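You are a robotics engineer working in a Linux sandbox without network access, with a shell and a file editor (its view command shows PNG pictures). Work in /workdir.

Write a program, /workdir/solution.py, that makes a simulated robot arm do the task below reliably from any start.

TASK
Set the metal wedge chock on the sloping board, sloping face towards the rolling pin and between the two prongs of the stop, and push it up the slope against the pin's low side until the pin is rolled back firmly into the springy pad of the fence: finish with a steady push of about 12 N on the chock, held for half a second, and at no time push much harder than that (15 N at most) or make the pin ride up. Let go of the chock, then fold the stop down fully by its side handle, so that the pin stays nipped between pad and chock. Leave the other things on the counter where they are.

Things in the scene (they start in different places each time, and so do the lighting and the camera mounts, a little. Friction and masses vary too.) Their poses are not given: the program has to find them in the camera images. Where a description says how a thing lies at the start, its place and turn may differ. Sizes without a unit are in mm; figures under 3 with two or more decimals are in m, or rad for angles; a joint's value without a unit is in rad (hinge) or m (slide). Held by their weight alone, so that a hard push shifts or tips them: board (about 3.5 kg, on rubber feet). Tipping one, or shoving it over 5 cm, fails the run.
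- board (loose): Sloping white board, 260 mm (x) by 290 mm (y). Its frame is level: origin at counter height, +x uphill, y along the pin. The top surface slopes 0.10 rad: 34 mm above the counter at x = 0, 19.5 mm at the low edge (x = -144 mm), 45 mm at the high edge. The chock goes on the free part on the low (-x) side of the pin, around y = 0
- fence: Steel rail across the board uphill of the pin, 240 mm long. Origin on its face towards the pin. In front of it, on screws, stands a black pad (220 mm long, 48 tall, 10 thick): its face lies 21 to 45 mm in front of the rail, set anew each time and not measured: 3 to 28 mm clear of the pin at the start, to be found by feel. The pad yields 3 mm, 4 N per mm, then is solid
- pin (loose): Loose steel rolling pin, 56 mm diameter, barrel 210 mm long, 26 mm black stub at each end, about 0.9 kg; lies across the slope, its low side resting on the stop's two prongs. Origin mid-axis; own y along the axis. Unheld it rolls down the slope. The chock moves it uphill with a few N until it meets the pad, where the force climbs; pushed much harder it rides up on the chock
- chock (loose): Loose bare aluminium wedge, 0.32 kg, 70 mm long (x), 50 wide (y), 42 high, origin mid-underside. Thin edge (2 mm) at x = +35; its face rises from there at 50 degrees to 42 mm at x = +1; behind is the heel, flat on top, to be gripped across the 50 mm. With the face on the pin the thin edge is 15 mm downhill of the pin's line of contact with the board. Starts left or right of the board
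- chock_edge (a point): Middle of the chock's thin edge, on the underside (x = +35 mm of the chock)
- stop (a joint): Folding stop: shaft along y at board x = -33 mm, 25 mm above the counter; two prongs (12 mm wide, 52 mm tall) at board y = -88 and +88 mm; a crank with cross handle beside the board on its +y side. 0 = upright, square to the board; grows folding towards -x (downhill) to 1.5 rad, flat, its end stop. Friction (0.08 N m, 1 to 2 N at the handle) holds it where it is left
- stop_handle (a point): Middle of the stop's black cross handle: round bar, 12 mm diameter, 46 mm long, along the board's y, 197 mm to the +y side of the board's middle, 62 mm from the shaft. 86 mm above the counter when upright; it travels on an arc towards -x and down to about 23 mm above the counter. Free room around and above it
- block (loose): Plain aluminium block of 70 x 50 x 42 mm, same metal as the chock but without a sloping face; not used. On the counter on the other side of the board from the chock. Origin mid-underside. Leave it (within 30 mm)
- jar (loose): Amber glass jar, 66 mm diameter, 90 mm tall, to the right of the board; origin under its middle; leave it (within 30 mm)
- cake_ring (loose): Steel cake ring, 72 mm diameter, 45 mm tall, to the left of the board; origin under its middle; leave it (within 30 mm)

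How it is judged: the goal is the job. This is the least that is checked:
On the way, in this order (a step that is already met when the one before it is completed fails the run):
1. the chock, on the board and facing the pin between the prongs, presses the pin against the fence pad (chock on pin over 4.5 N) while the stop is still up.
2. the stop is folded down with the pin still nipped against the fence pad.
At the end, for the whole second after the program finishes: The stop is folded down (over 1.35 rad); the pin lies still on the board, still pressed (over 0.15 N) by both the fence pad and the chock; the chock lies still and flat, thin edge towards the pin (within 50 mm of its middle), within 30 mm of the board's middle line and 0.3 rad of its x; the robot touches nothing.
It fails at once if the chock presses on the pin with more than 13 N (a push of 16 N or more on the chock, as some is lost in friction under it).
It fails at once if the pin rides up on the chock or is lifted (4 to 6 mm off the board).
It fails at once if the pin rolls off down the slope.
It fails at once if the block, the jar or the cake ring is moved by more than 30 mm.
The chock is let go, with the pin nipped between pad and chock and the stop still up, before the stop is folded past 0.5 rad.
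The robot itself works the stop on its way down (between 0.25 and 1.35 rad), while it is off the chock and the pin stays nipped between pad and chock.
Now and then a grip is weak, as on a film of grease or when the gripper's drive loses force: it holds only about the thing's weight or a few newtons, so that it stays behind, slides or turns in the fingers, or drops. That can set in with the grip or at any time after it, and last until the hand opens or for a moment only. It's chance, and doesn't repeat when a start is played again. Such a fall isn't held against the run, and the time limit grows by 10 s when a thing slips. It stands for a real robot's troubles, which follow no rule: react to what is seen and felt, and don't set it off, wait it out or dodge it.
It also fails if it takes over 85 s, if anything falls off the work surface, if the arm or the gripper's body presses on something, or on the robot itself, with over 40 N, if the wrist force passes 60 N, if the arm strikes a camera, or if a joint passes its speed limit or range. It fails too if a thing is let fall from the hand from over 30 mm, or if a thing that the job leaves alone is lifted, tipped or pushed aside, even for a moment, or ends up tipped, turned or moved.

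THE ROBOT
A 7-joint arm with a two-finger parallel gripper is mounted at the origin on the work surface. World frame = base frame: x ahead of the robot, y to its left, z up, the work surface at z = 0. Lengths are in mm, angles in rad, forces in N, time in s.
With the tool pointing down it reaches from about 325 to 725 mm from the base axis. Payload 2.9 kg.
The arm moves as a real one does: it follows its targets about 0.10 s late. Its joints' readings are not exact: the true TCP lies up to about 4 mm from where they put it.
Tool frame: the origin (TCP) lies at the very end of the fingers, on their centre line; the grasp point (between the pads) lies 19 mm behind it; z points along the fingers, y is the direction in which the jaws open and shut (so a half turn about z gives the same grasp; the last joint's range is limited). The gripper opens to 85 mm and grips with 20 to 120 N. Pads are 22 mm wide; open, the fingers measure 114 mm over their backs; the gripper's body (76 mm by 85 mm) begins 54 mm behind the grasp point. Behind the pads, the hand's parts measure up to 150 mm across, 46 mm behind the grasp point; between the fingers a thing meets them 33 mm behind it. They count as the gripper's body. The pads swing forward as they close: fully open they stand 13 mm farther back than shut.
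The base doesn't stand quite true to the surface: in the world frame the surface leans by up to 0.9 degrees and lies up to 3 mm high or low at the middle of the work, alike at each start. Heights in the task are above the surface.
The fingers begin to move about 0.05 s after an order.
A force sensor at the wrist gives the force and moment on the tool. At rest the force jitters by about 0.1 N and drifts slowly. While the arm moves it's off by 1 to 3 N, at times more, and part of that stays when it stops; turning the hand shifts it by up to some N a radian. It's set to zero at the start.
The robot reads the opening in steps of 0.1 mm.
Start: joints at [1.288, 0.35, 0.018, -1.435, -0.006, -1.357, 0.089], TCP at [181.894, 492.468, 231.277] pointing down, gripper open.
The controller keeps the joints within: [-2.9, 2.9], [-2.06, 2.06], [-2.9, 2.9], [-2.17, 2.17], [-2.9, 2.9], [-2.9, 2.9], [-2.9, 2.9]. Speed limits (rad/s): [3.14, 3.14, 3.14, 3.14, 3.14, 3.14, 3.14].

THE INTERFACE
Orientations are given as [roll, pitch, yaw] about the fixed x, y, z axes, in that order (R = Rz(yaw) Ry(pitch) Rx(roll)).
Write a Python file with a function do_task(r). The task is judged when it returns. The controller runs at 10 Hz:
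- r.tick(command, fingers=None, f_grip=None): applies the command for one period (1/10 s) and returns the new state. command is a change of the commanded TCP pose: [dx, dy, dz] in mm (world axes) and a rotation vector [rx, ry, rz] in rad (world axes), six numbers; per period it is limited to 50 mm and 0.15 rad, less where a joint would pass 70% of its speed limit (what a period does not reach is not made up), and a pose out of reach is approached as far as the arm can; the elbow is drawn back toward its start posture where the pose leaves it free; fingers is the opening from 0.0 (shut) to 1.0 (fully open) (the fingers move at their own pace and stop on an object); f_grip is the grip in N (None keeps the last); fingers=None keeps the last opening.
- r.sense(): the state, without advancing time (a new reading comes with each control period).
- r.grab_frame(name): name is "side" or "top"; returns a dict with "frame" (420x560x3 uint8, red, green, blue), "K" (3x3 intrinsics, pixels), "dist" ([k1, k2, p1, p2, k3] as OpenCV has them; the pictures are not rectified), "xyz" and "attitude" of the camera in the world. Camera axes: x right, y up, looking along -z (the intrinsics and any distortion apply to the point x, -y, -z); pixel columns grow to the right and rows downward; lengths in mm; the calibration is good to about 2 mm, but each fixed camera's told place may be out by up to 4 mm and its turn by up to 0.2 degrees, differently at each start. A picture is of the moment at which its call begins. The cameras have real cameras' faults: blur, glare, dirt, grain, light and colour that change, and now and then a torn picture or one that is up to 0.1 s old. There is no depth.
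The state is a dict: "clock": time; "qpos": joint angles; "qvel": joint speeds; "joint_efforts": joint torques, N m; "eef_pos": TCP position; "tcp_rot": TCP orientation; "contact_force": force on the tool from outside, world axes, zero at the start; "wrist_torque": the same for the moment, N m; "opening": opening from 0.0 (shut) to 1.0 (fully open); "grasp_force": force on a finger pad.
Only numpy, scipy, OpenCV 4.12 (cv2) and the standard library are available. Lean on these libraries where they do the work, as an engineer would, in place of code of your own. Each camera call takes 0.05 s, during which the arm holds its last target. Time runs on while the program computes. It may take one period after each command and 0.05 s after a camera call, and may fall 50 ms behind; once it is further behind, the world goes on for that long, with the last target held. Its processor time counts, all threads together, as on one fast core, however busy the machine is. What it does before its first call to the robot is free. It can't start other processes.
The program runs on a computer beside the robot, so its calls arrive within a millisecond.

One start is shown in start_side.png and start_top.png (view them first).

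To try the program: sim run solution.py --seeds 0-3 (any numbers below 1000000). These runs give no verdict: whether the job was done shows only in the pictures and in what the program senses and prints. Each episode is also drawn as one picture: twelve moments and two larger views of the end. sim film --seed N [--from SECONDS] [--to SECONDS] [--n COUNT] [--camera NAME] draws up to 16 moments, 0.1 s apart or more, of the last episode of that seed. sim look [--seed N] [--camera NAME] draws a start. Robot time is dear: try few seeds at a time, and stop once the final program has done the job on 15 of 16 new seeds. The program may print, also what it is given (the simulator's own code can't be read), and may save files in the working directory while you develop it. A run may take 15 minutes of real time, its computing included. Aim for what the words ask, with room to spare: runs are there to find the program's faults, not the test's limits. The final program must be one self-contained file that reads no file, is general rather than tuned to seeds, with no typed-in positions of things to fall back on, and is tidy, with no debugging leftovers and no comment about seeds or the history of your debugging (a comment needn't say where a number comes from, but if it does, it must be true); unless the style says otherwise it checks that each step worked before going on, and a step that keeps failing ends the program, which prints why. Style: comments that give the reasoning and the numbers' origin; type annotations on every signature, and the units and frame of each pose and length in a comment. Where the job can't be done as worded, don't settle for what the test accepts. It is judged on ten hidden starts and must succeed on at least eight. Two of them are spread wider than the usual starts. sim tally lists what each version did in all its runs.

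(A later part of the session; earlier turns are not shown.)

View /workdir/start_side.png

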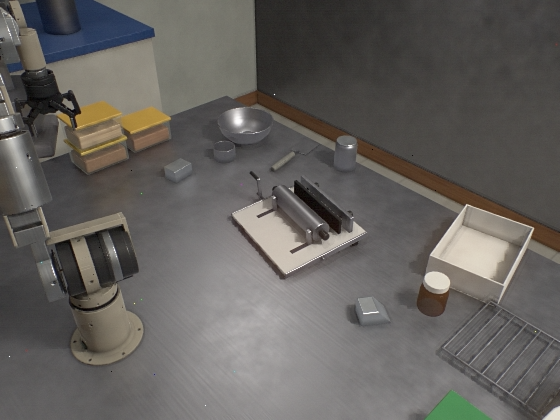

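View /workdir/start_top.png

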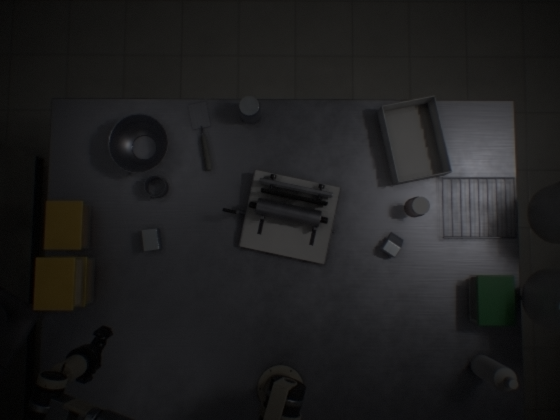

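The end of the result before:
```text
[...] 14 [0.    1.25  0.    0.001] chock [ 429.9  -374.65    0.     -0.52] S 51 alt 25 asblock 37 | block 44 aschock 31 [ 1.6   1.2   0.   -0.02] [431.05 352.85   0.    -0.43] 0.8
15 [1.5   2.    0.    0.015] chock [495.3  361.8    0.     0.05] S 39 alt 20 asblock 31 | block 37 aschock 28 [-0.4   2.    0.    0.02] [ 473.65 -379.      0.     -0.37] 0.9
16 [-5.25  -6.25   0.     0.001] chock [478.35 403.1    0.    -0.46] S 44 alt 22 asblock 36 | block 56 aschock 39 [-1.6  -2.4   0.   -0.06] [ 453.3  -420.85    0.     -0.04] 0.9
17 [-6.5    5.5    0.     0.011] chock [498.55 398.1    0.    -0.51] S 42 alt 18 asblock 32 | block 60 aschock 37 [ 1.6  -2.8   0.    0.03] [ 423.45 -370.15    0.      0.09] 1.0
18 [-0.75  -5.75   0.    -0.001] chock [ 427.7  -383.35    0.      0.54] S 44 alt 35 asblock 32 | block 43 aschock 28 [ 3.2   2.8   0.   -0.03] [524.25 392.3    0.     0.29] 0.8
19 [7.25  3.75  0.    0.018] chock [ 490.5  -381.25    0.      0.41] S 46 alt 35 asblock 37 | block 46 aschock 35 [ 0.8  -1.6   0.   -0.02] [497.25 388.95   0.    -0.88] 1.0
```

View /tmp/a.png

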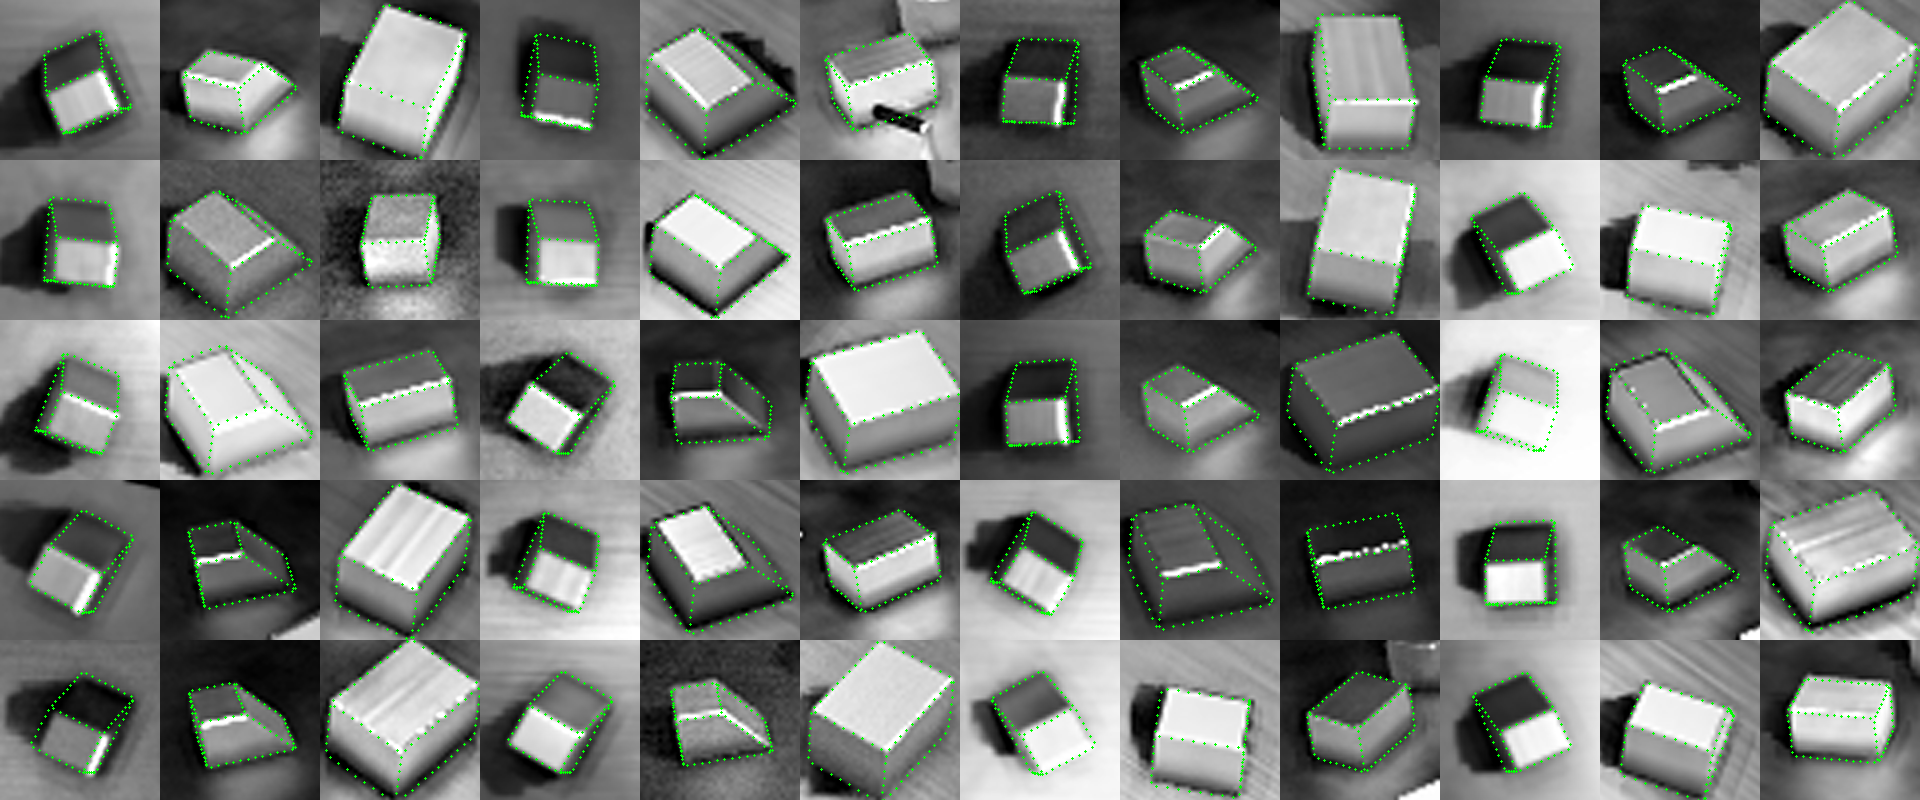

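```bash
cd /workdir; cat > dev/probe.py <<'E'
import numpy as np, pickle
from scipy.spatial.transform import Rotation as Rot
np.set_printoptions(precision=2,suppress=True,linewidth=200)
def do_task(r):
    L=[];cmd=r.sense()['eef_pos'].copy()
    def tick(d,w=(0,0,0),f=None):
        nonlocal cmd
        cmd=cmd+d;s=r.tick([*d,*w],f);L.append((cmd.copy(),s));return s
    def move(p,yaw,T):
        s=r.sense();d=np.array(p)-s['eef_pos'];w=(Rot.from_euler('xyz',[np.pi,0,yaw])*Rot.from_euler('xyz',s['tcp_rot']).inv()).as_rotvec()
        u=np.diff((1-np.cos(np.linspace(0,np.pi,int(T*10)+1)))/2)
        for k in u:tick(d*k,w*k,0.)
        for k in range(4):s=tick(np.zeros(3))
        print('move',p,s['eef_pos']-p,s['tcp_rot'],s['contact_force'],s['qpos'])
    first=True
    for p in[(330,400),(560,330),(380,0),(600,-260),(380,-400)]:
        if not first: move([*r.sense()['eef_pos'][:2],130],0,.7)
        first=False
        move([*p,130],0,1.8);move([*p,14],0,.8);f0=r.sense()['contact_force']
        for k in range(60):
            s=tick(np.array([0,0,-.6]))
            if s['contact_force'][2]-f0[2]>4:break
        for k in range(3):tick(np.zeros(3))
        for c,s in L[-8:]:print('  ',c[2].round(2),s['eef_pos'],s['contact_force']-f0,s['wrist_torque'])
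    pickle.dump(L,open('/workdir/dev/probe.pkl','wb'))
E
sim run dev/probe.py --seeds 14
```

```text
seed 14: stopped at 16.94 s: the force at the wrist passed 60 N (16.94 s)
  peaks (forces smoothed over 0.04 s; joint_speed as a share of its limit): {'wrist_N': 60.41, 'joint_speed': 0.24}
  printed:
    move [330, 400, 130] [-0.25 -0.22  1.38] [ 3.14 -0.   -0.  ] [-0.01  0.42  0.06] [ 1.1   0.46 -0.19 -1.57  0.09 -1.12  0.9 ]
    move [330, 400, 14] [ 0.95 -0.53  1.42] [-3.14 -0.   -0.  ] [-0.11  0.82  0.03] [ 1.05  0.59 -0.11 -1.7   0.09 -0.85  0.9 ]
       2.42 [331.62 398.95   5.84] [ 0.19 -0.5   0.02] [-0.01  0.01 -0.  ]
       1.82 [331.62 398.95   5.24] [-0.12 -0.5   0.04] [-0.01  0.01  0.01]
       1.22 [331.62 398.95   4.64] [-0.03 -0.31 -0.5 ] [-0.01  0.01 -0.  ]
       0.62 [331.62 398.95   4.23] [-0.16 -0.69  1.09] [-0.01  0.05  0.  ]
       0.02 [331.61 398.95   4.18] [-0.39 -0.63  5.17] [0.02 0.1  0.01]
       0.02 [331.62 398.95   4.13] [-1.31 -1.28  9.81] [-0.13  0.31  0.01]
       0.02 [331.62 398.96   4.1 ] [-2.07 -1.67 12.47] [-0.19  0.43  0.01]
       0.02 [331.62 398.96   4.08] [-2.62 -2.23 15.17] [-0.29  0.56 -0.01]
    move [np.float64(331.6197624637944), np.float64(398.9632719374503), 130] [-0.48 -0.72 -2.57] [ 3.14  0.   -0.  ] [-0.44  0.52 -0.5 ] [ 1.    0.43 -0.05 -1.61  0.02 -1.1   0.94]
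    move [560, 330, 130] [-0.9   3.76  1.28] [-3.14 -0.    0.01] [-0.41  0.48 -0.44] [ 0.58  0.71  0.04 -1.14 -0.03 -1.29  0.62]
    move [560, 330, 14] [ 2.05 -4.06  0.29] [ 3.14 -0.   -0.01] [-0.11  0.49 -0.09] [ 0.57  0.82  0.05 -1.27 -0.04 -1.06  0.63]
       1.02 [561.38 326.95   4.44] [-0.08 -0.04  0.08] [-0.   -0.01  0.  ]
       0.42 [561.38 326.95   3.84] [-0.24 -0.14  0.06] [-0.01 -0.   -0.  ]
       -0.18 [561.37 326.95   3.24] [ 0.07 -0.15 -0.12] [-0.    0.01  0.  ]
       -0.78 [561.38 326.96   2.92] [-0.28 -0.1   2.17] [-0.01  0.1  -0.02]
       -1.38 [561.4  326.97   2.87] [-2.5  -0.88  5.56] [-0.16  0.45 -0.  ]
       -1.38 [561.4  326.97   2.84] [-2.77 -1.17  8.45] [-0.18  0.57 -0.  ]
       -1.38 [561.4  326.97   2.83] [-3.11 -1.18  9.41] [-0.21  0.61  0.01]
       -1.38 [561.4  326.98   2.82] [-3.33 -1.23  9.83] [-0.23  0.67  0.01]
    move [np.float64(561.398319907323), np.float64(326.97507328528087), 130] [-0.52 -0.33 -2.95] [ 3.14  0.   -0.  ] [-0.13  0.14 -0.21] [ 0.55  0.7   0.09 -1.16 -0.06 -1.29  0.63]
    move [380, 0, 130] [0.69 2.46 1.9 ] [-3.14 -0.    0.01] [-0.71  0.67 -0.33] [ 0.28  0.15 -0.17 -1.98  0.03 -1.01  0.09]
seed 14 drawn, picture: /workdir/pics/film_25_14.png
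1 run
```

```bash
cd /workdir; python3 - <<'E'
s=open('dev/probe.py').read()
s=s.replace("[(330,400),(560,330),(380,0),(600,-260),(380,-400)]","[(320,100),(330,-300),(600,-240)]").replace("d=np.array(p)-s['eef_pos']","d=np.array(p)-cmd").replace("range(4):s=tick","range(10):s=tick").replace("*r.sense()['eef_pos'][:2],130","*cmd[:2],130").replace(">4:break",">1.5:break")
open('dev/probe.py','w').write(s)
E
sim run dev/probe.py --seeds 14; python3 - <<'E'
import pickle,numpy as np
np.set_printoptions(precision=2,suppress=True,linewidth=200)
L=pickle.load(open('/workdir/dev/probe.pkl','rb'))
for c,s in L[:140]:print('%.1f'%s['clock'],c,s['eef_pos']-c,s['contact_force'],s['wrist_torque'],round(s['opening'],2))
E
```

```text
seed 14: ran (28.1 s)
  peaks (forces smoothed over 0.04 s; joint_speed as a share of its limit): {'wrist_N': 12.96, 'joint_speed': 0.43}
  printed:
    move [320, 100, 130] [ 1.38 -1.3   2.85] [ 3.14 -0.   -0.  ] [-0.41  0.49 -0.15] [ 0.91  0.11 -0.49 -2.04  0.06 -1.    0.39]
    move [320, 100, 14] [ 1.44 -1.29  2.94] [-3.14 -0.    0.  ] [-0.53  0.36  0.24] [ 0.84  0.37 -0.47 -2.15  0.27 -0.67  0.18]
       1.4 [321.37  98.73   4.82] [0.61 0.39 0.09] [-0.02  0.01  0.  ]
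       0.8 [321.37  98.73   4.22] [ 0.59 -0.01 -0.51] [0.   0.   0.01]
       0.2 [321.37  98.73   3.62] [ 0.13  0.22 -0.52] [0.   0.   0.01]
       -0.4 [321.37  98.73   3.02] [ 0.06  0.31 -0.1 ] [-0.01  0.    0.  ]
       -1.0 [321.36  98.74   2.53] [0.34 0.22 3.39] [0.   0.05 0.02]
       -1.0 [321.36  98.73   2.46] [-0.76  0.72 11.82] [0.18 0.23 0.01]
       -1.0 [321.36  98.73   2.46] [-0.64  0.7  11.65] [0.18 0.23 0.  ]
       -1.0 [321.36  98.73   2.46] [-0.84  0.71 11.79] [ 0.16  0.22 -0.  ]
    move [np.float64(320.0), np.float64(100.00000000000001), 130] [ 1.38 -1.5   2.85] [ 3.14 -0.   -0.  ] [-0.49  0.63 -0.01] [ 1.03  0.14 -0.62 -2.02  0.1  -1.01  0.36]
    move [330, -300, 130] [ 1.48 -1.22  2.92] [-3.14  0.    0.  ] [-0.07  0.39 -0.24] [-0.29  0.37 -0.44 -1.74  0.18 -1.07 -0.79]
    move [330, -300, 14] [ 1.27 -1.2   2.58] [-3.14  0.   -0.  ] [-0.16  0.17 -0.13] [-0.45  0.5  -0.24 -1.89  0.16 -0.77 -0.78]
       -1.6 [ 331.38 -301.28    1.84] [-0.01  0.15 -0.11] [-0. -0. -0.]
       -2.2 [ 331.37 -301.28    1.22] [0.15 0.02 0.04] [0. 0. 0.]
       -2.8 [ 331.37 -301.27    0.62] [ 0.18 -0.15  0.03] [ 0.01 -0.    0.02]
       -3.4 [ 331.37 -301.27    0.02] [0.11 0.34 0.08] [-0.01  0.   -0.  ]
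       -4.0 [ 331.37 -301.27   -0.57] [0.47 0.38 1.63] [ 0.05 -0.01  0.  ]
       -4.0 [ 331.37 -301.26   -0.61] [0.01 0.69 4.06] [ 0.05  0.   -0.  ]
       -4.0 [ 331.36 -301.26   -0.65] [-0.02  0.79  8.22] [0.19 0.03 0.  ]
       -4.0 [ 331.36 -301.27   -0.68] [-0.44  1.89 11.82] [ 0.37  0.13 -0.  ]
    move [np.float64(329.9999999999999), np.float64(-300.0), 130] [ 1.86 -1.64  3.27] [ 3.14 -0.   -0.  ] [-0.17  0.18 -0.19] [-0.53  0.29 -0.13 -1.8   0.04 -1.05 -0.68]
    move [600, -240, 130] [ 1.71 -1.44  2.9 ] [-3.14  0.   -0.  ] [-0.02  0.26  0.15] [-0.36  0.69  0.09 -1.16 -0.06 -1.3  -0.28]
    move [600, -240, 14] [ 1.39 -1.28  2.99] [3.14 0.   0.  ] [-0.17  0.46  0.02] [-0.36  0.81  0.08 -1.28 -0.06 -1.06 -0.27]
       -2.8 [ 601.41 -241.15    0.6 ] [-0.1  -0.2  -0.01] [-0.    0.    0.01]
       -3.4 [ 601.41 -241.14   -0.01] [0.25 0.13 0.08] [-0.01  0.   -0.01]
       -4.0 [ 601.39 -241.32   -0.58] [ 0.5   0.12 -0.2 ] [ 0.01  0.01 -0.  ]
       -4.6 [ 601.39 -241.3    -1.17] [-0.05  0.08  1.27] [-0.    0.02  0.  ]
       -5.2 [ 601.38 -241.3    -1.21] [0.08 0.13 3.38] [0.04 0.02 0.01]
       -5.2 [ 601.39 -241.31   -1.24] [-0.52  0.78  5.94] [0.2  0.15 0.  ]
       -5.2 [ 601.39 -241.31   -1.25] [-0.46  0.56  5.88] [ 0.18  0.15 -0.01]
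       -5.2 [ 601.39 -241.31   -1.24] [-0.37  0.61  5.96] [0.17 0.17 0.02]
seed 14 drawn, picture: /workdir/pics/film_26_14.png
1 run
0.1 [181.58 490.75 227.68] [-1.04  2.98  0.76] [-0.38  0.3  -0.12] [ 0.01  0.03 -0.  ] 0.94
0.2 [184.73 481.87 225.46] [-3.42  9.79  3.13] [ 0.53  0.28 -0.68] [ 0.04 -0.   -0.  ] 0.78
0.3 [189.87 467.36 221.83] [-5.61 14.86  5.25] [-0.39 -0.11  0.21] [0.03 0.04 0.  ] 0.6
0.4 [196.84 447.68 216.91] [-6.09 19.23  7.07] [-1.32  1.69  0.05] [ 0.03  0.02 -0.  ] 0.42
0.5 [205.44 423.42 210.85] [-7.48 23.86  8.52] [-1.44  2.87 -1.06] [ 0.02  0.02 -0.  ] 0.24
0.6 [215.39 395.31 203.82] [-8.45 27.75  9.78] [-1.4  -0.24 -0.5 ] [0.03 0.02 0.  ] 0.05
0.7 [226.41 364.2  196.05] [-9.08 30.81 10.84] [-1.45  1.69 -1.03] [0.01 0.01 0.  ] 0.0
0.8 [238.15 331.06 187.76] [-9.37 32.93 11.64] [0.18 0.83 1.46] [ 0.01  0.01 -0.  ] 0.0
0.9 [250.26 296.87 179.21] [-9.33 34.06 12.16] [ 0.07  1.28 -1.77] [ 0.01  0.01 -0.  ] 0.0
1.0 [262.37 262.68 170.67] [-9.12 34.22 12.34] [-0.51  2.33 -0.04] [-0.01  0.01  0.01] 0.0
1.1 [274.11 229.54 162.38] [-8.82 33.49 12.17] [-0.16  0.22  1.37] [-0.02  0.   -0.  ] 0.0
1.2 [285.13 198.44 154.61] [-8.17 31.68 11.72] [-1.85 -0.68 -0.23] [-0.02  0.   -0.01] 0.0
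1.3 [295.09 170.32 147.58] [-6.96 28.64 11.09] [ 0.72 -1.33 -2.79] [-0.02  0.   -0.01] 0.0
1.4 [303.68 146.06 141.51] [-5.18 24.41 10.49] [-1.96 -0.1   0.46] [-0.01  0.   -0.  ] 0.0
1.5 [310.66 126.38 136.59] [-2.7  18.51 10.62] [ 1.03 -1.11 -0.2 ] [-0.03 -0.01  0.01] 0.0
1.6 [315.79 111.87 132.97] [-0.77 11.22  9.69] [ 0.95 -1.58 -0.68] [-0.07 -0.02  0.  ] 0.0
1.7 [318.94 102.99 130.75] [0.11 6.04 7.73] [ 0.15 -0.4  -0.23] [-0.05 -0.01  0.01] 0.0
1.8 [320. 100. 130.] [1.04 2.17 5.34] [ 0.56 -0.47 -0.12] [-0.05 -0.   -0.  ] 0.0
1.9 [320. 100. 130.] [1.49 0.5  3.82] [-0.19  0.04 -0.08] [-0.    0.    0.01] 0.0
2.0 [320. 100. 130.] [ 1.57 -0.53  3.34] [-0.18  0.37 -0.48] [-0.01  0.01  0.  ] 0.0
2.1 [320. 100. 130.] [ 1.5  -0.8   3.13] [-0.06  0.64 -0.11] [ 0.    0.01 -0.01] 0.0
2.2 [320. 100. 130.] [ 1.45 -1.01  3.01] [-0.09  0.5  -0.01] [-0.    0.01  0.01] 0.0
2.3 [320. 100. 130.] [ 1.42 -1.14  2.94] [-0.31  0.41 -0.05] [ 0.   -0.01 -0.  ] 0.0
2.4 [320. 100. 130.] [ 1.4  -1.21  2.9 ] [-0.4   0.77 -0.1 ] [-0.01  0.   -0.  ] 0.0
2.5 [320. 100. 130.] [ 1.39 -1.25  2.87] [-0.28  0.61 -0.14] [-0.02  0.    0.02] 0.0
2.6 [320. 100. 130.] [ 1.39 -1.27  2.86] [-0.38  0.49 -0.05] [-0.01 -0.    0.01] 0.0
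2.7 [320. 100. 130.] [ 1.38 -1.29  2.86] [-0.24  0.38 -0.21] [-0.01  0.01 -0.01] 0.0
2.8 [320. 100. 130.] [ 1.38 -1.3   2.85] [-0.41  0.49 -0.15] [-0.01 -0.    0.01] 0.0
2.9 [320.   100.   125.59] [ 1.54 -1.08  6.38] [-0.13  0.71  0.17] [-0.   -0.01 -0.01] 0.0
3.0 [320.   100.   113.01] [ 1.52 -0.26 13.5 ] [-0.24  0.84  0.6 ] [-0.01 -0.01  0.  ] 0.0
3.1 [320.  100.   94.2] [ 0.98  1.24 19.73] [-0.49  0.78 -0.28] [ 0.11  0.04 -0.  ] 0.0
3.2 [320. 100.  72.] [ 1.17  0.02 23.6 ] [ 0.47  1.11 -0.07] [-0.01 -0.01  0.  ] 0.0
3.3 [320.  100.   49.8] [ 1.01  0.22 24.27] [1.19 0.39 1.47] [-0.    0.01 -0.01] 0.0
3.4 [320.   100.    30.99] [ 0.81  0.02 21.69] [ 0.68  1.65 -0.67] [-0.01  0.02 -0.  ] 0.0
3.5 [320.   100.    18.41] [ 0.59 -0.33 16.22] [ 1.19 -0.07 -0.19] [-0.01  0.02 -0.  ] 0.0
3.6 [320. 100.  14.] [ 0.47 -0.78  8.7 ] [-1.07  0.49 -0.45] [-0.01  0.01  0.  ] 0.0
3.7 [320. 100.  14.] [ 0.84 -0.97  3.88] [-0.48  0.47 -1.06] [-0.02 -0.   -0.  ] 0.0
3.8 [320. 100.  14.] [ 1.26 -0.9   3.14] [ 0.01  0.22 -0.24] [ 0.01  0.01 -0.  ] 0.0
3.9 [320. 100.  14.] [ 1.42 -1.01  3.06] [-0.04  0.73 -0.09] [-0.01 -0.   -0.  ] 0.0
4.0 [320. 100.  14.] [ 1.45 -1.16  3.01] [-0.18  0.58 -0.04] [-0.01  0.01  0.  ] 0.0
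4.1 [320. 100.  14.] [ 1.46 -1.26  2.98] [-0.1   0.67  0.13] [-0.   -0.    0.01] 0.0
4.2 [320. 100.  14.] [ 1.46 -1.3   2.97] [-0.35  0.5  -0.02] [0.   0.01 0.01] 0.0
4.3 [320. 100.  14.] [ 1.45 -1.3   2.95] [-0.33  0.53 -0.18] [-0.01  0.   -0.  ] 0.0
4.4 [320. 100.  14.] [ 1.45 -1.3   2.95] [-0.28  0.36  0.09] [-0.  0.  0.] 0.0
4.5 [320. 100.  14.] [ 1.44 -1.3   2.94] [-0.18  0.53  0.38] [ 0.  0. -0.] 0.0
4.6 [320. 100.  14.] [ 1.44 -1.29  2.94] [-0.53  0.36  0.24] [0.01 0.   0.  ] 0.0
4.7 [320.  100.   13.4] [ 1.3  -1.38  3.3 ] [-0.41  0.33  0.1 ] [ 0.    0.   -0.01] 0.0
4.8 [320.  100.   12.8] [ 1.41 -1.12  3.36] [-0.52  0.83 -0.11] [0.   0.01 0.  ] 0.0
4.9 [320.  100.   12.2] [ 1.49 -0.92  3.4 ] [-0.19  0.51  0.05] [-0.02 -0.    0.  ] 0.0
5.0 [320.  100.   11.6] [ 1.17 -0.91  3.29] [-0.57  0.35 -0.13] [-0.01  0.01 -0.  ] 0.0
5.1 [320. 100.  11.] [ 1.11 -0.9   3.27] [0.06 0.29 0.06] [-0.01  0.01 -0.  ] 0.0
5.2 [320.  100.   10.4] [ 1.16 -0.86  3.28] [-0.24  0.3   0.08] [-0.01  0.01  0.01] 0.0
5.3 [320.  100.    9.8] [ 1.18 -0.81  3.29] [-0.16  0.5  -0.48] [-0.01  0.01 -0.  ] 0.0
5.4 [320.  100.    9.2] [ 1.19 -0.75  3.29] [-0.12  0.06 -0.38] [ 0. -0.  0.] 0.0
5.5 [320.  100.    8.6] [ 1.19 -0.69  3.28] [-0.24  0.15 -0.02] [-0.    0.    0.01] 0.0
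5.6 [320. 100.   8.] [ 1.18 -0.62  3.26] [ 0.19  0.07 -0.39] [-0.02 -0.01  0.01] 0.0
5.7 [320.  100.    7.4] [ 1.16 -0.55  3.25] [-0.16  0.35 -0.33] [-0.   -0.01  0.01] 0.0
5.8 [320.  100.    6.8] [ 1.25 -0.86  3.33] [-0.03  0.17  0.07] [-0.01 -0.   -0.01] 0.0
5.9 [320.  100.    6.2] [ 1.28 -0.98  3.36] [-0.11  0.35 -0.51] [-0.  0. -0.] 0.0
6.0 [320.  100.    5.6] [ 1.32 -1.08  3.38] [-0.41  0.06 -0.07] [ 0.01  0.   -0.01] 0.0
6.1 [320. 100.   5.] [ 1.35 -1.22  3.4 ] [ 0.2   0.56 -0.1 ] [-0.01 -0.01  0.  ] 0.0
6.2 [320.  100.    4.4] [ 1.37 -1.27  3.41] [ 0.21  0.72 -0.05] [-0. -0. -0.] 0.0
6.3 [320.  100.    3.8] [ 1.37 -1.28  3.41] [-0.4   0.39 -0.  ] [-0.    0.01  0.  ] 0.0
6.4 [320.  100.    3.2] [ 1.37 -1.28  3.41] [-0.05  0.41 -0.01] [-0.    0.01  0.01] 0.0
6.5 [320.  100.    2.6] [ 1.37 -1.28  3.41] [-0.02  0.22 -0.02] [-0.01 -0.    0.  ] 0.0
6.6 [320. 100.   2.] [ 1.37 -1.27  3.42] [-0.46  0.21 -0.08] [-0.01  0.01 -0.02] 0.0
6.7 [320.  100.    1.4] [ 1.37 -1.27  3.42] [0.09 0.75 0.34] [-0.02  0.01  0.  ] 0.0
6.8 [320.  100.    0.8] [ 1.37 -1.27  3.42] [ 0.06  0.35 -0.26] [0.   0.   0.01] 0.0
6.9 [320.  100.    0.2] [ 1.37 -1.27  3.42] [-0.4   0.59 -0.28] [0.   0.   0.01] 0.0
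7.0 [320.  100.   -0.4] [ 1.37 -1.27  3.42] [-0.47  0.67  0.14] [-0.01  0.    0.  ] 0.0
7.1 [320. 100.  -1.] [ 1.36 -1.26  3.53] [-0.19  0.58  3.63] [0.   0.05 0.02] 0.0
7.2 [320. 100.  -1.] [ 1.36 -1.27  3.46] [-1.28  1.08 12.06] [0.18 0.23 0.01] 0.0
7.3 [320. 100.  -1.] [ 1.36 -1.27  3.46] [-1.16  1.07 11.89] [0.18 0.23 0.  ] 0.0
7.4 [320. 100.  -1.] [ 1.36 -1.27  3.46] [-1.36  1.07 12.03] [ 0.16  0.22 -0.  ] 0.0
7.5 [320.   100.     5.49] [ 1.37 -1.37 -2.95] [-0.58  3.17  4.39] [ 0.56  0.06 -0.  ] 0.0
7.6 [320.   100.    23.66] [ -1.49  -4.81 -15.72] [-1.27  0.82 -2.07] [-0.02  0.02 -0.01] 0.0
7.7 [320.   100.    49.92] [ -2.2   -7.06 -24.54] [ 0.47 -0.18 -1.25] [-0.01  0.01 -0.  ] 0.0
7.8 [320.   100.    79.08] [ -1.79  -5.47 -28.42] [-1.28  0.67 -0.25] [-0.    0.01 -0.  ] 0.0
7.9 [320.   100.   105.34] [ -1.66  -3.68 -26.76] [-0.9  -0.09  0.88] [-0.02 -0.01  0.  ] 0.0
8.0 [320.   100.   123.51] [ -1.46  -2.5  -19.95] [1.15 1.86 1.19] [-0.02 -0.03 -0.01] 0.0
8.1 [320. 100. 130.] [-1.21 -2.6  -9.3 ] [0.64 0.53 0.58] [ 0.   -0.02 -0.01] 0.0
8.2 [320. 100. 130.] [-1.07 -2.77 -1.76] [0.25 1.08 0.34] [-0.03 -0.01 -0.02] 0.0
8.3 [320. 100. 130.] [-0.48 -2.47  0.37] [-0.3   0.22  0.23] [-0.01  0.01  0.01] 0.0
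8.4 [320. 100. 130.] [ 0.15 -2.16  1.29] [-0.37  0.38  0.14] [-0.01 -0.01  0.  ] 0.0
8.5 [320. 100. 130.] [ 0.63 -1.88  1.9 ] [-0.15  0.5   0.14] [-0.   -0.    0.01] 0.0
8.6 [320. 100. 130.] [ 0.94 -1.68  2.3 ] [-0.32  0.44 -0.04] [-0. -0. -0.] 0.0
8.7 [320. 100. 130.] [ 1.12 -1.56  2.55] [-0.05  0.53  0.14] [-0.01 -0.02  0.01] 0.0
8.8 [320. 100. 130.] [ 1.24 -1.51  2.69] [-0.03  0.6   0.1 ] [-0.   -0.    0.01] 0.0
8.9 [320. 100. 130.] [ 1.31 -1.5   2.77] [-0.45  0.26  0.24] [-0.  0. -0.] 0.0
9.0 [320. 100. 130.] [ 1.35 -1.5   2.82] [-0.25  0.37 -0.25] [-0.   -0.01 -0.  ] 0.0
9.1 [320. 100. 130.] [ 1.38 -1.5   2.85] [-0.49  0.63 -0.01] [-0.    0.    0.01] 0.0
9.2 [320.08  96.96 130.  ] [1.34 1.53 2.94] [-0.1   0.6  -0.21] [-0.   -0.01  0.01] 0.0
9.3 [320.3   87.94 130.  ] [1.8  8.52 3.5 ] [-0.96  1.76 -0.18] [0.05 0.02 0.02] 0.0
9.4 [320.67  73.21 130.  ] [ 3.86 14.5   4.71] [-0.93  0.7  -0.74] [ 0.03 -0.   -0.01] 0.0
9.5 [321.17  53.21 130.  ] [ 4.3  19.34  4.78] [-0.68  1.2  -0.15] [0.03 0.02 0.01] 0.0
9.6 [321.79  28.56 130.  ] [ 4.32 23.58  4.83] [-1.53  1.97 -0.25] [0.03 0.   0.01] 0.0
9.7 [322.5   0.  130. ] [ 4.63 26.49  5.16] [ 0.9   1.28 -0.55] [ 0.04  0.01 -0.  ] 0.0
9.8 [323.29 -31.6  130.  ] [ 3.48 28.49  5.12] [0.38 0.78 0.14] [ 0.02 -0.02  0.  ] 0.0
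9.9 [324.13 -65.27 130.  ] [ 0.42 30.54  3.83] [-1.11  0.85 -2.32] [ 0.01 -0.02  0.01] 0.0
10.0 [ 325. -100.  130.] [ 0.89 31.96  3.94] [ 0.4  -0.39 -0.65] [-0.   -0.01  0.01] 0.0
10.1 [ 325.87 -134.73  130.  ] [ 0.79 32.35  4.06] [ 1.24 -0.29 -0.09] [-0.    0.01 -0.01] 0.0
10.2 [ 326.71 -168.4   130.  ] [ 0.09 30.28  4.51] [-0.99  2.23 -1.83] [-0.04  0.01 -0.  ] 0.0
10.3 [ 327.5 -200.   130. ] [-0.52 27.92  4.79] [ 0.42  1.45 -0.52] [-0.01  0.    0.  ] 0.0
10.4 [ 328.21 -228.56  130.  ] [-0.8  25.12  4.95] [-0.28 -0.61  0.6 ] [-0.01 -0.01  0.01] 0.0
10.5 [ 328.83 -253.21  130.  ] [-1.36 21.04  5.07] [-0.91 -0.48  0.19] [-0.02  0.   -0.01] 0.0
10.6 [ 329.33 -273.21  130.  ] [-2.89 14.93  5.14] [ 0.25 -0.62  0.35] [-0.01 -0.01  0.  ] 0.0
10.7 [ 329.7  -287.94  130.  ] [-3.57  8.83  5.26] [0.3  0.11 0.27] [-0.02 -0.02  0.  ] 0.0
10.8 [ 329.92 -296.96  130.  ] [-3.08  3.31  5.18] [ 1.26 -1.   -0.07] [-0.09 -0.01  0.  ] 0.0
10.9 [ 330. -300.  130.] [-2.28 -1.49  4.97] [-0.59  0.74  0.51] [-0.04  0.01  0.  ] 0.0
11.0 [ 330. -300.  130.] [-1.54 -3.93  4.28] [0.06 0.37 0.21] [-0.04  0.01 -0.  ] 0.0
11.1 [ 330. -300.  130.] [-0.2  -3.16  2.49] [-0.12 -0.03  0.17] [-0.01 -0.    0.  ] 0.0
11.2 [ 330. -300.  130.] [ 1.52 -2.53  2.5 ] [-0.44  0.35 -0.42] [-0.    0.01 -0.  ] 0.0
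11.3 [ 330. -300.  130.] [ 3.08 -1.78  3.44] [ 0.41 -0.14  0.67] [-0.01 -0.01  0.01] 0.0
11.4 [ 330. -300.  130.] [ 3.58 -0.18  3.28] [-0.12  0.45  0.27] [ 0.   -0.01  0.  ] 0.0
11.5 [ 330. -300.  130.] [4.06 0.84 3.11] [-0.    0.68 -0.18] [ 0.03 -0.03  0.01] 0.0
11.6 [ 330. -300.  130.] [ 2.8  -0.12  3.08] [0.12 0.54 0.12] [ 0.01  0.01 -0.  ] 0.0
11.7 [ 330. -300.  130.] [ 2.16 -0.63  3.  ] [ 0.11  0.57 -0.16] [-0.    0.01  0.01] 0.0
11.8 [ 330. -300.  130.] [ 1.73 -1.    2.96] [-0.11  0.36 -0.05] [-0.    0.01  0.  ] 0.0
11.9 [ 330. -300.  130.] [ 1.48 -1.22  2.92] [-0.07  0.39 -0.24] [-0.01 -0.01 -0.01] 0.0
12.0 [ 330.   -300.    125.59] [ 1.54 -1.47  6.52] [-0.19  0.28  0.71] [-0.   -0.01  0.  ] 0.0
12.1 [ 330.   -300.    113.01] [ 1.92 -1.56 14.74] [-0.58  0.37  0.55] [ 0.   -0.01 -0.  ] 0.0
12.2 [ 330.  -300.    94.2] [ 1.97 -2.32 22.43] [0.54 0.35 0.31] [0.   0.01 0.  ] 0.0
12.3 [ 330. -300.   72.] [ 1.41 -3.1  26.55] [1.11 0.94 1.05] [-0.01  0.01 -0.02] 0.0
12.4 [ 330.  -300.    49.8] [ 1.51 -2.91 27.13] [-1.21  0.91 -0.99] [ 0.   -0.   -0.01] 0.0
12.5 [ 330.   -300.     30.99] [ 1.44 -2.77 24.43] [ 0.42 -0.81 -0.95] [-0.    0.   -0.01] 0.0
12.6 [ 330.   -300.     18.41] [ 1.24 -2.6  18.85] [-0.4   0.85 -0.1 ] [-0.   -0.    0.01] 0.0
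12.7 [ 330. -300.   14.] [ 1.04 -2.36 11.17] [ 0.38  0.56 -0.17] [-0.01  0.01  0.01] 0.0
12.8 [ 330. -300.   14.] [ 1.3  -1.94  5.64] [ 0.08  1.02 -0.54] [-0.    0.01 -0.  ] 0.0
12.9 [ 330. -300.   14.] [ 2.04 -1.19  4.12] [-0.02  0.84  0.27] [-0.01  0.    0.01] 0.0
13.0 [ 330. -300.   14.] [ 1.9  -0.88  3.13] [-0.19  0.71  0.14] [-0.   -0.01  0.01] 0.0
13.1 [ 330. -300.   14.] [ 1.37 -0.87  2.26] [-0.22  0.84 -0.  ] [-0.01  0.01 -0.01] 0.0
13.2 [ 330. -300.   14.] [ 0.9  -0.78  1.42] [-0.04  0.76  0.08] [-0.01  0.02  0.  ] 0.0
13.3 [ 330. -300.   14.] [ 0.52 -0.66  0.76] [-0.17  0.43 -0.16] [-0.01 -0.    0.  ] 0.0
13.4 [ 330. -300.   14.] [ 0.72 -0.86  1.25] [-0.5   0.09 -0.15] [-0. -0.  0.] 0.0
13.5 [ 330. -300.   14.] [ 0.98 -1.03  1.87] [-0.35  0.21 -0.03] [-0.01  0.   -0.  ] 0.0
13.6 [ 330. -300.   14.] [ 1.16 -1.14  2.31] [-0.2   0.27  0.03] [-0.02 -0.    0.  ] 0.0
13.7 [ 330. -300.   14.] [ 1.27 -1.2   2.58] [-0.16  0.17 -0.13] [ 0.   -0.01 -0.  ] 0.0
13.8 [ 330.  -300.    13.4] [ 1.35 -1.26  3.22] [-0.22  0.09 -0.03] [-0.01 -0.01  0.  ] 0.0
13.9 [ 330.  -300.    12.8] [ 1.36 -1.26  3.36] [ 0.03  0.36 -0.01] [ 0.01  0.   -0.  ] 0.0
14.0 [ 330.  -300.    12.2] [ 1.35 -1.26  3.39] [0.06 0.31 0.02] [-0.02 -0.   -0.  ] 0.0
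```

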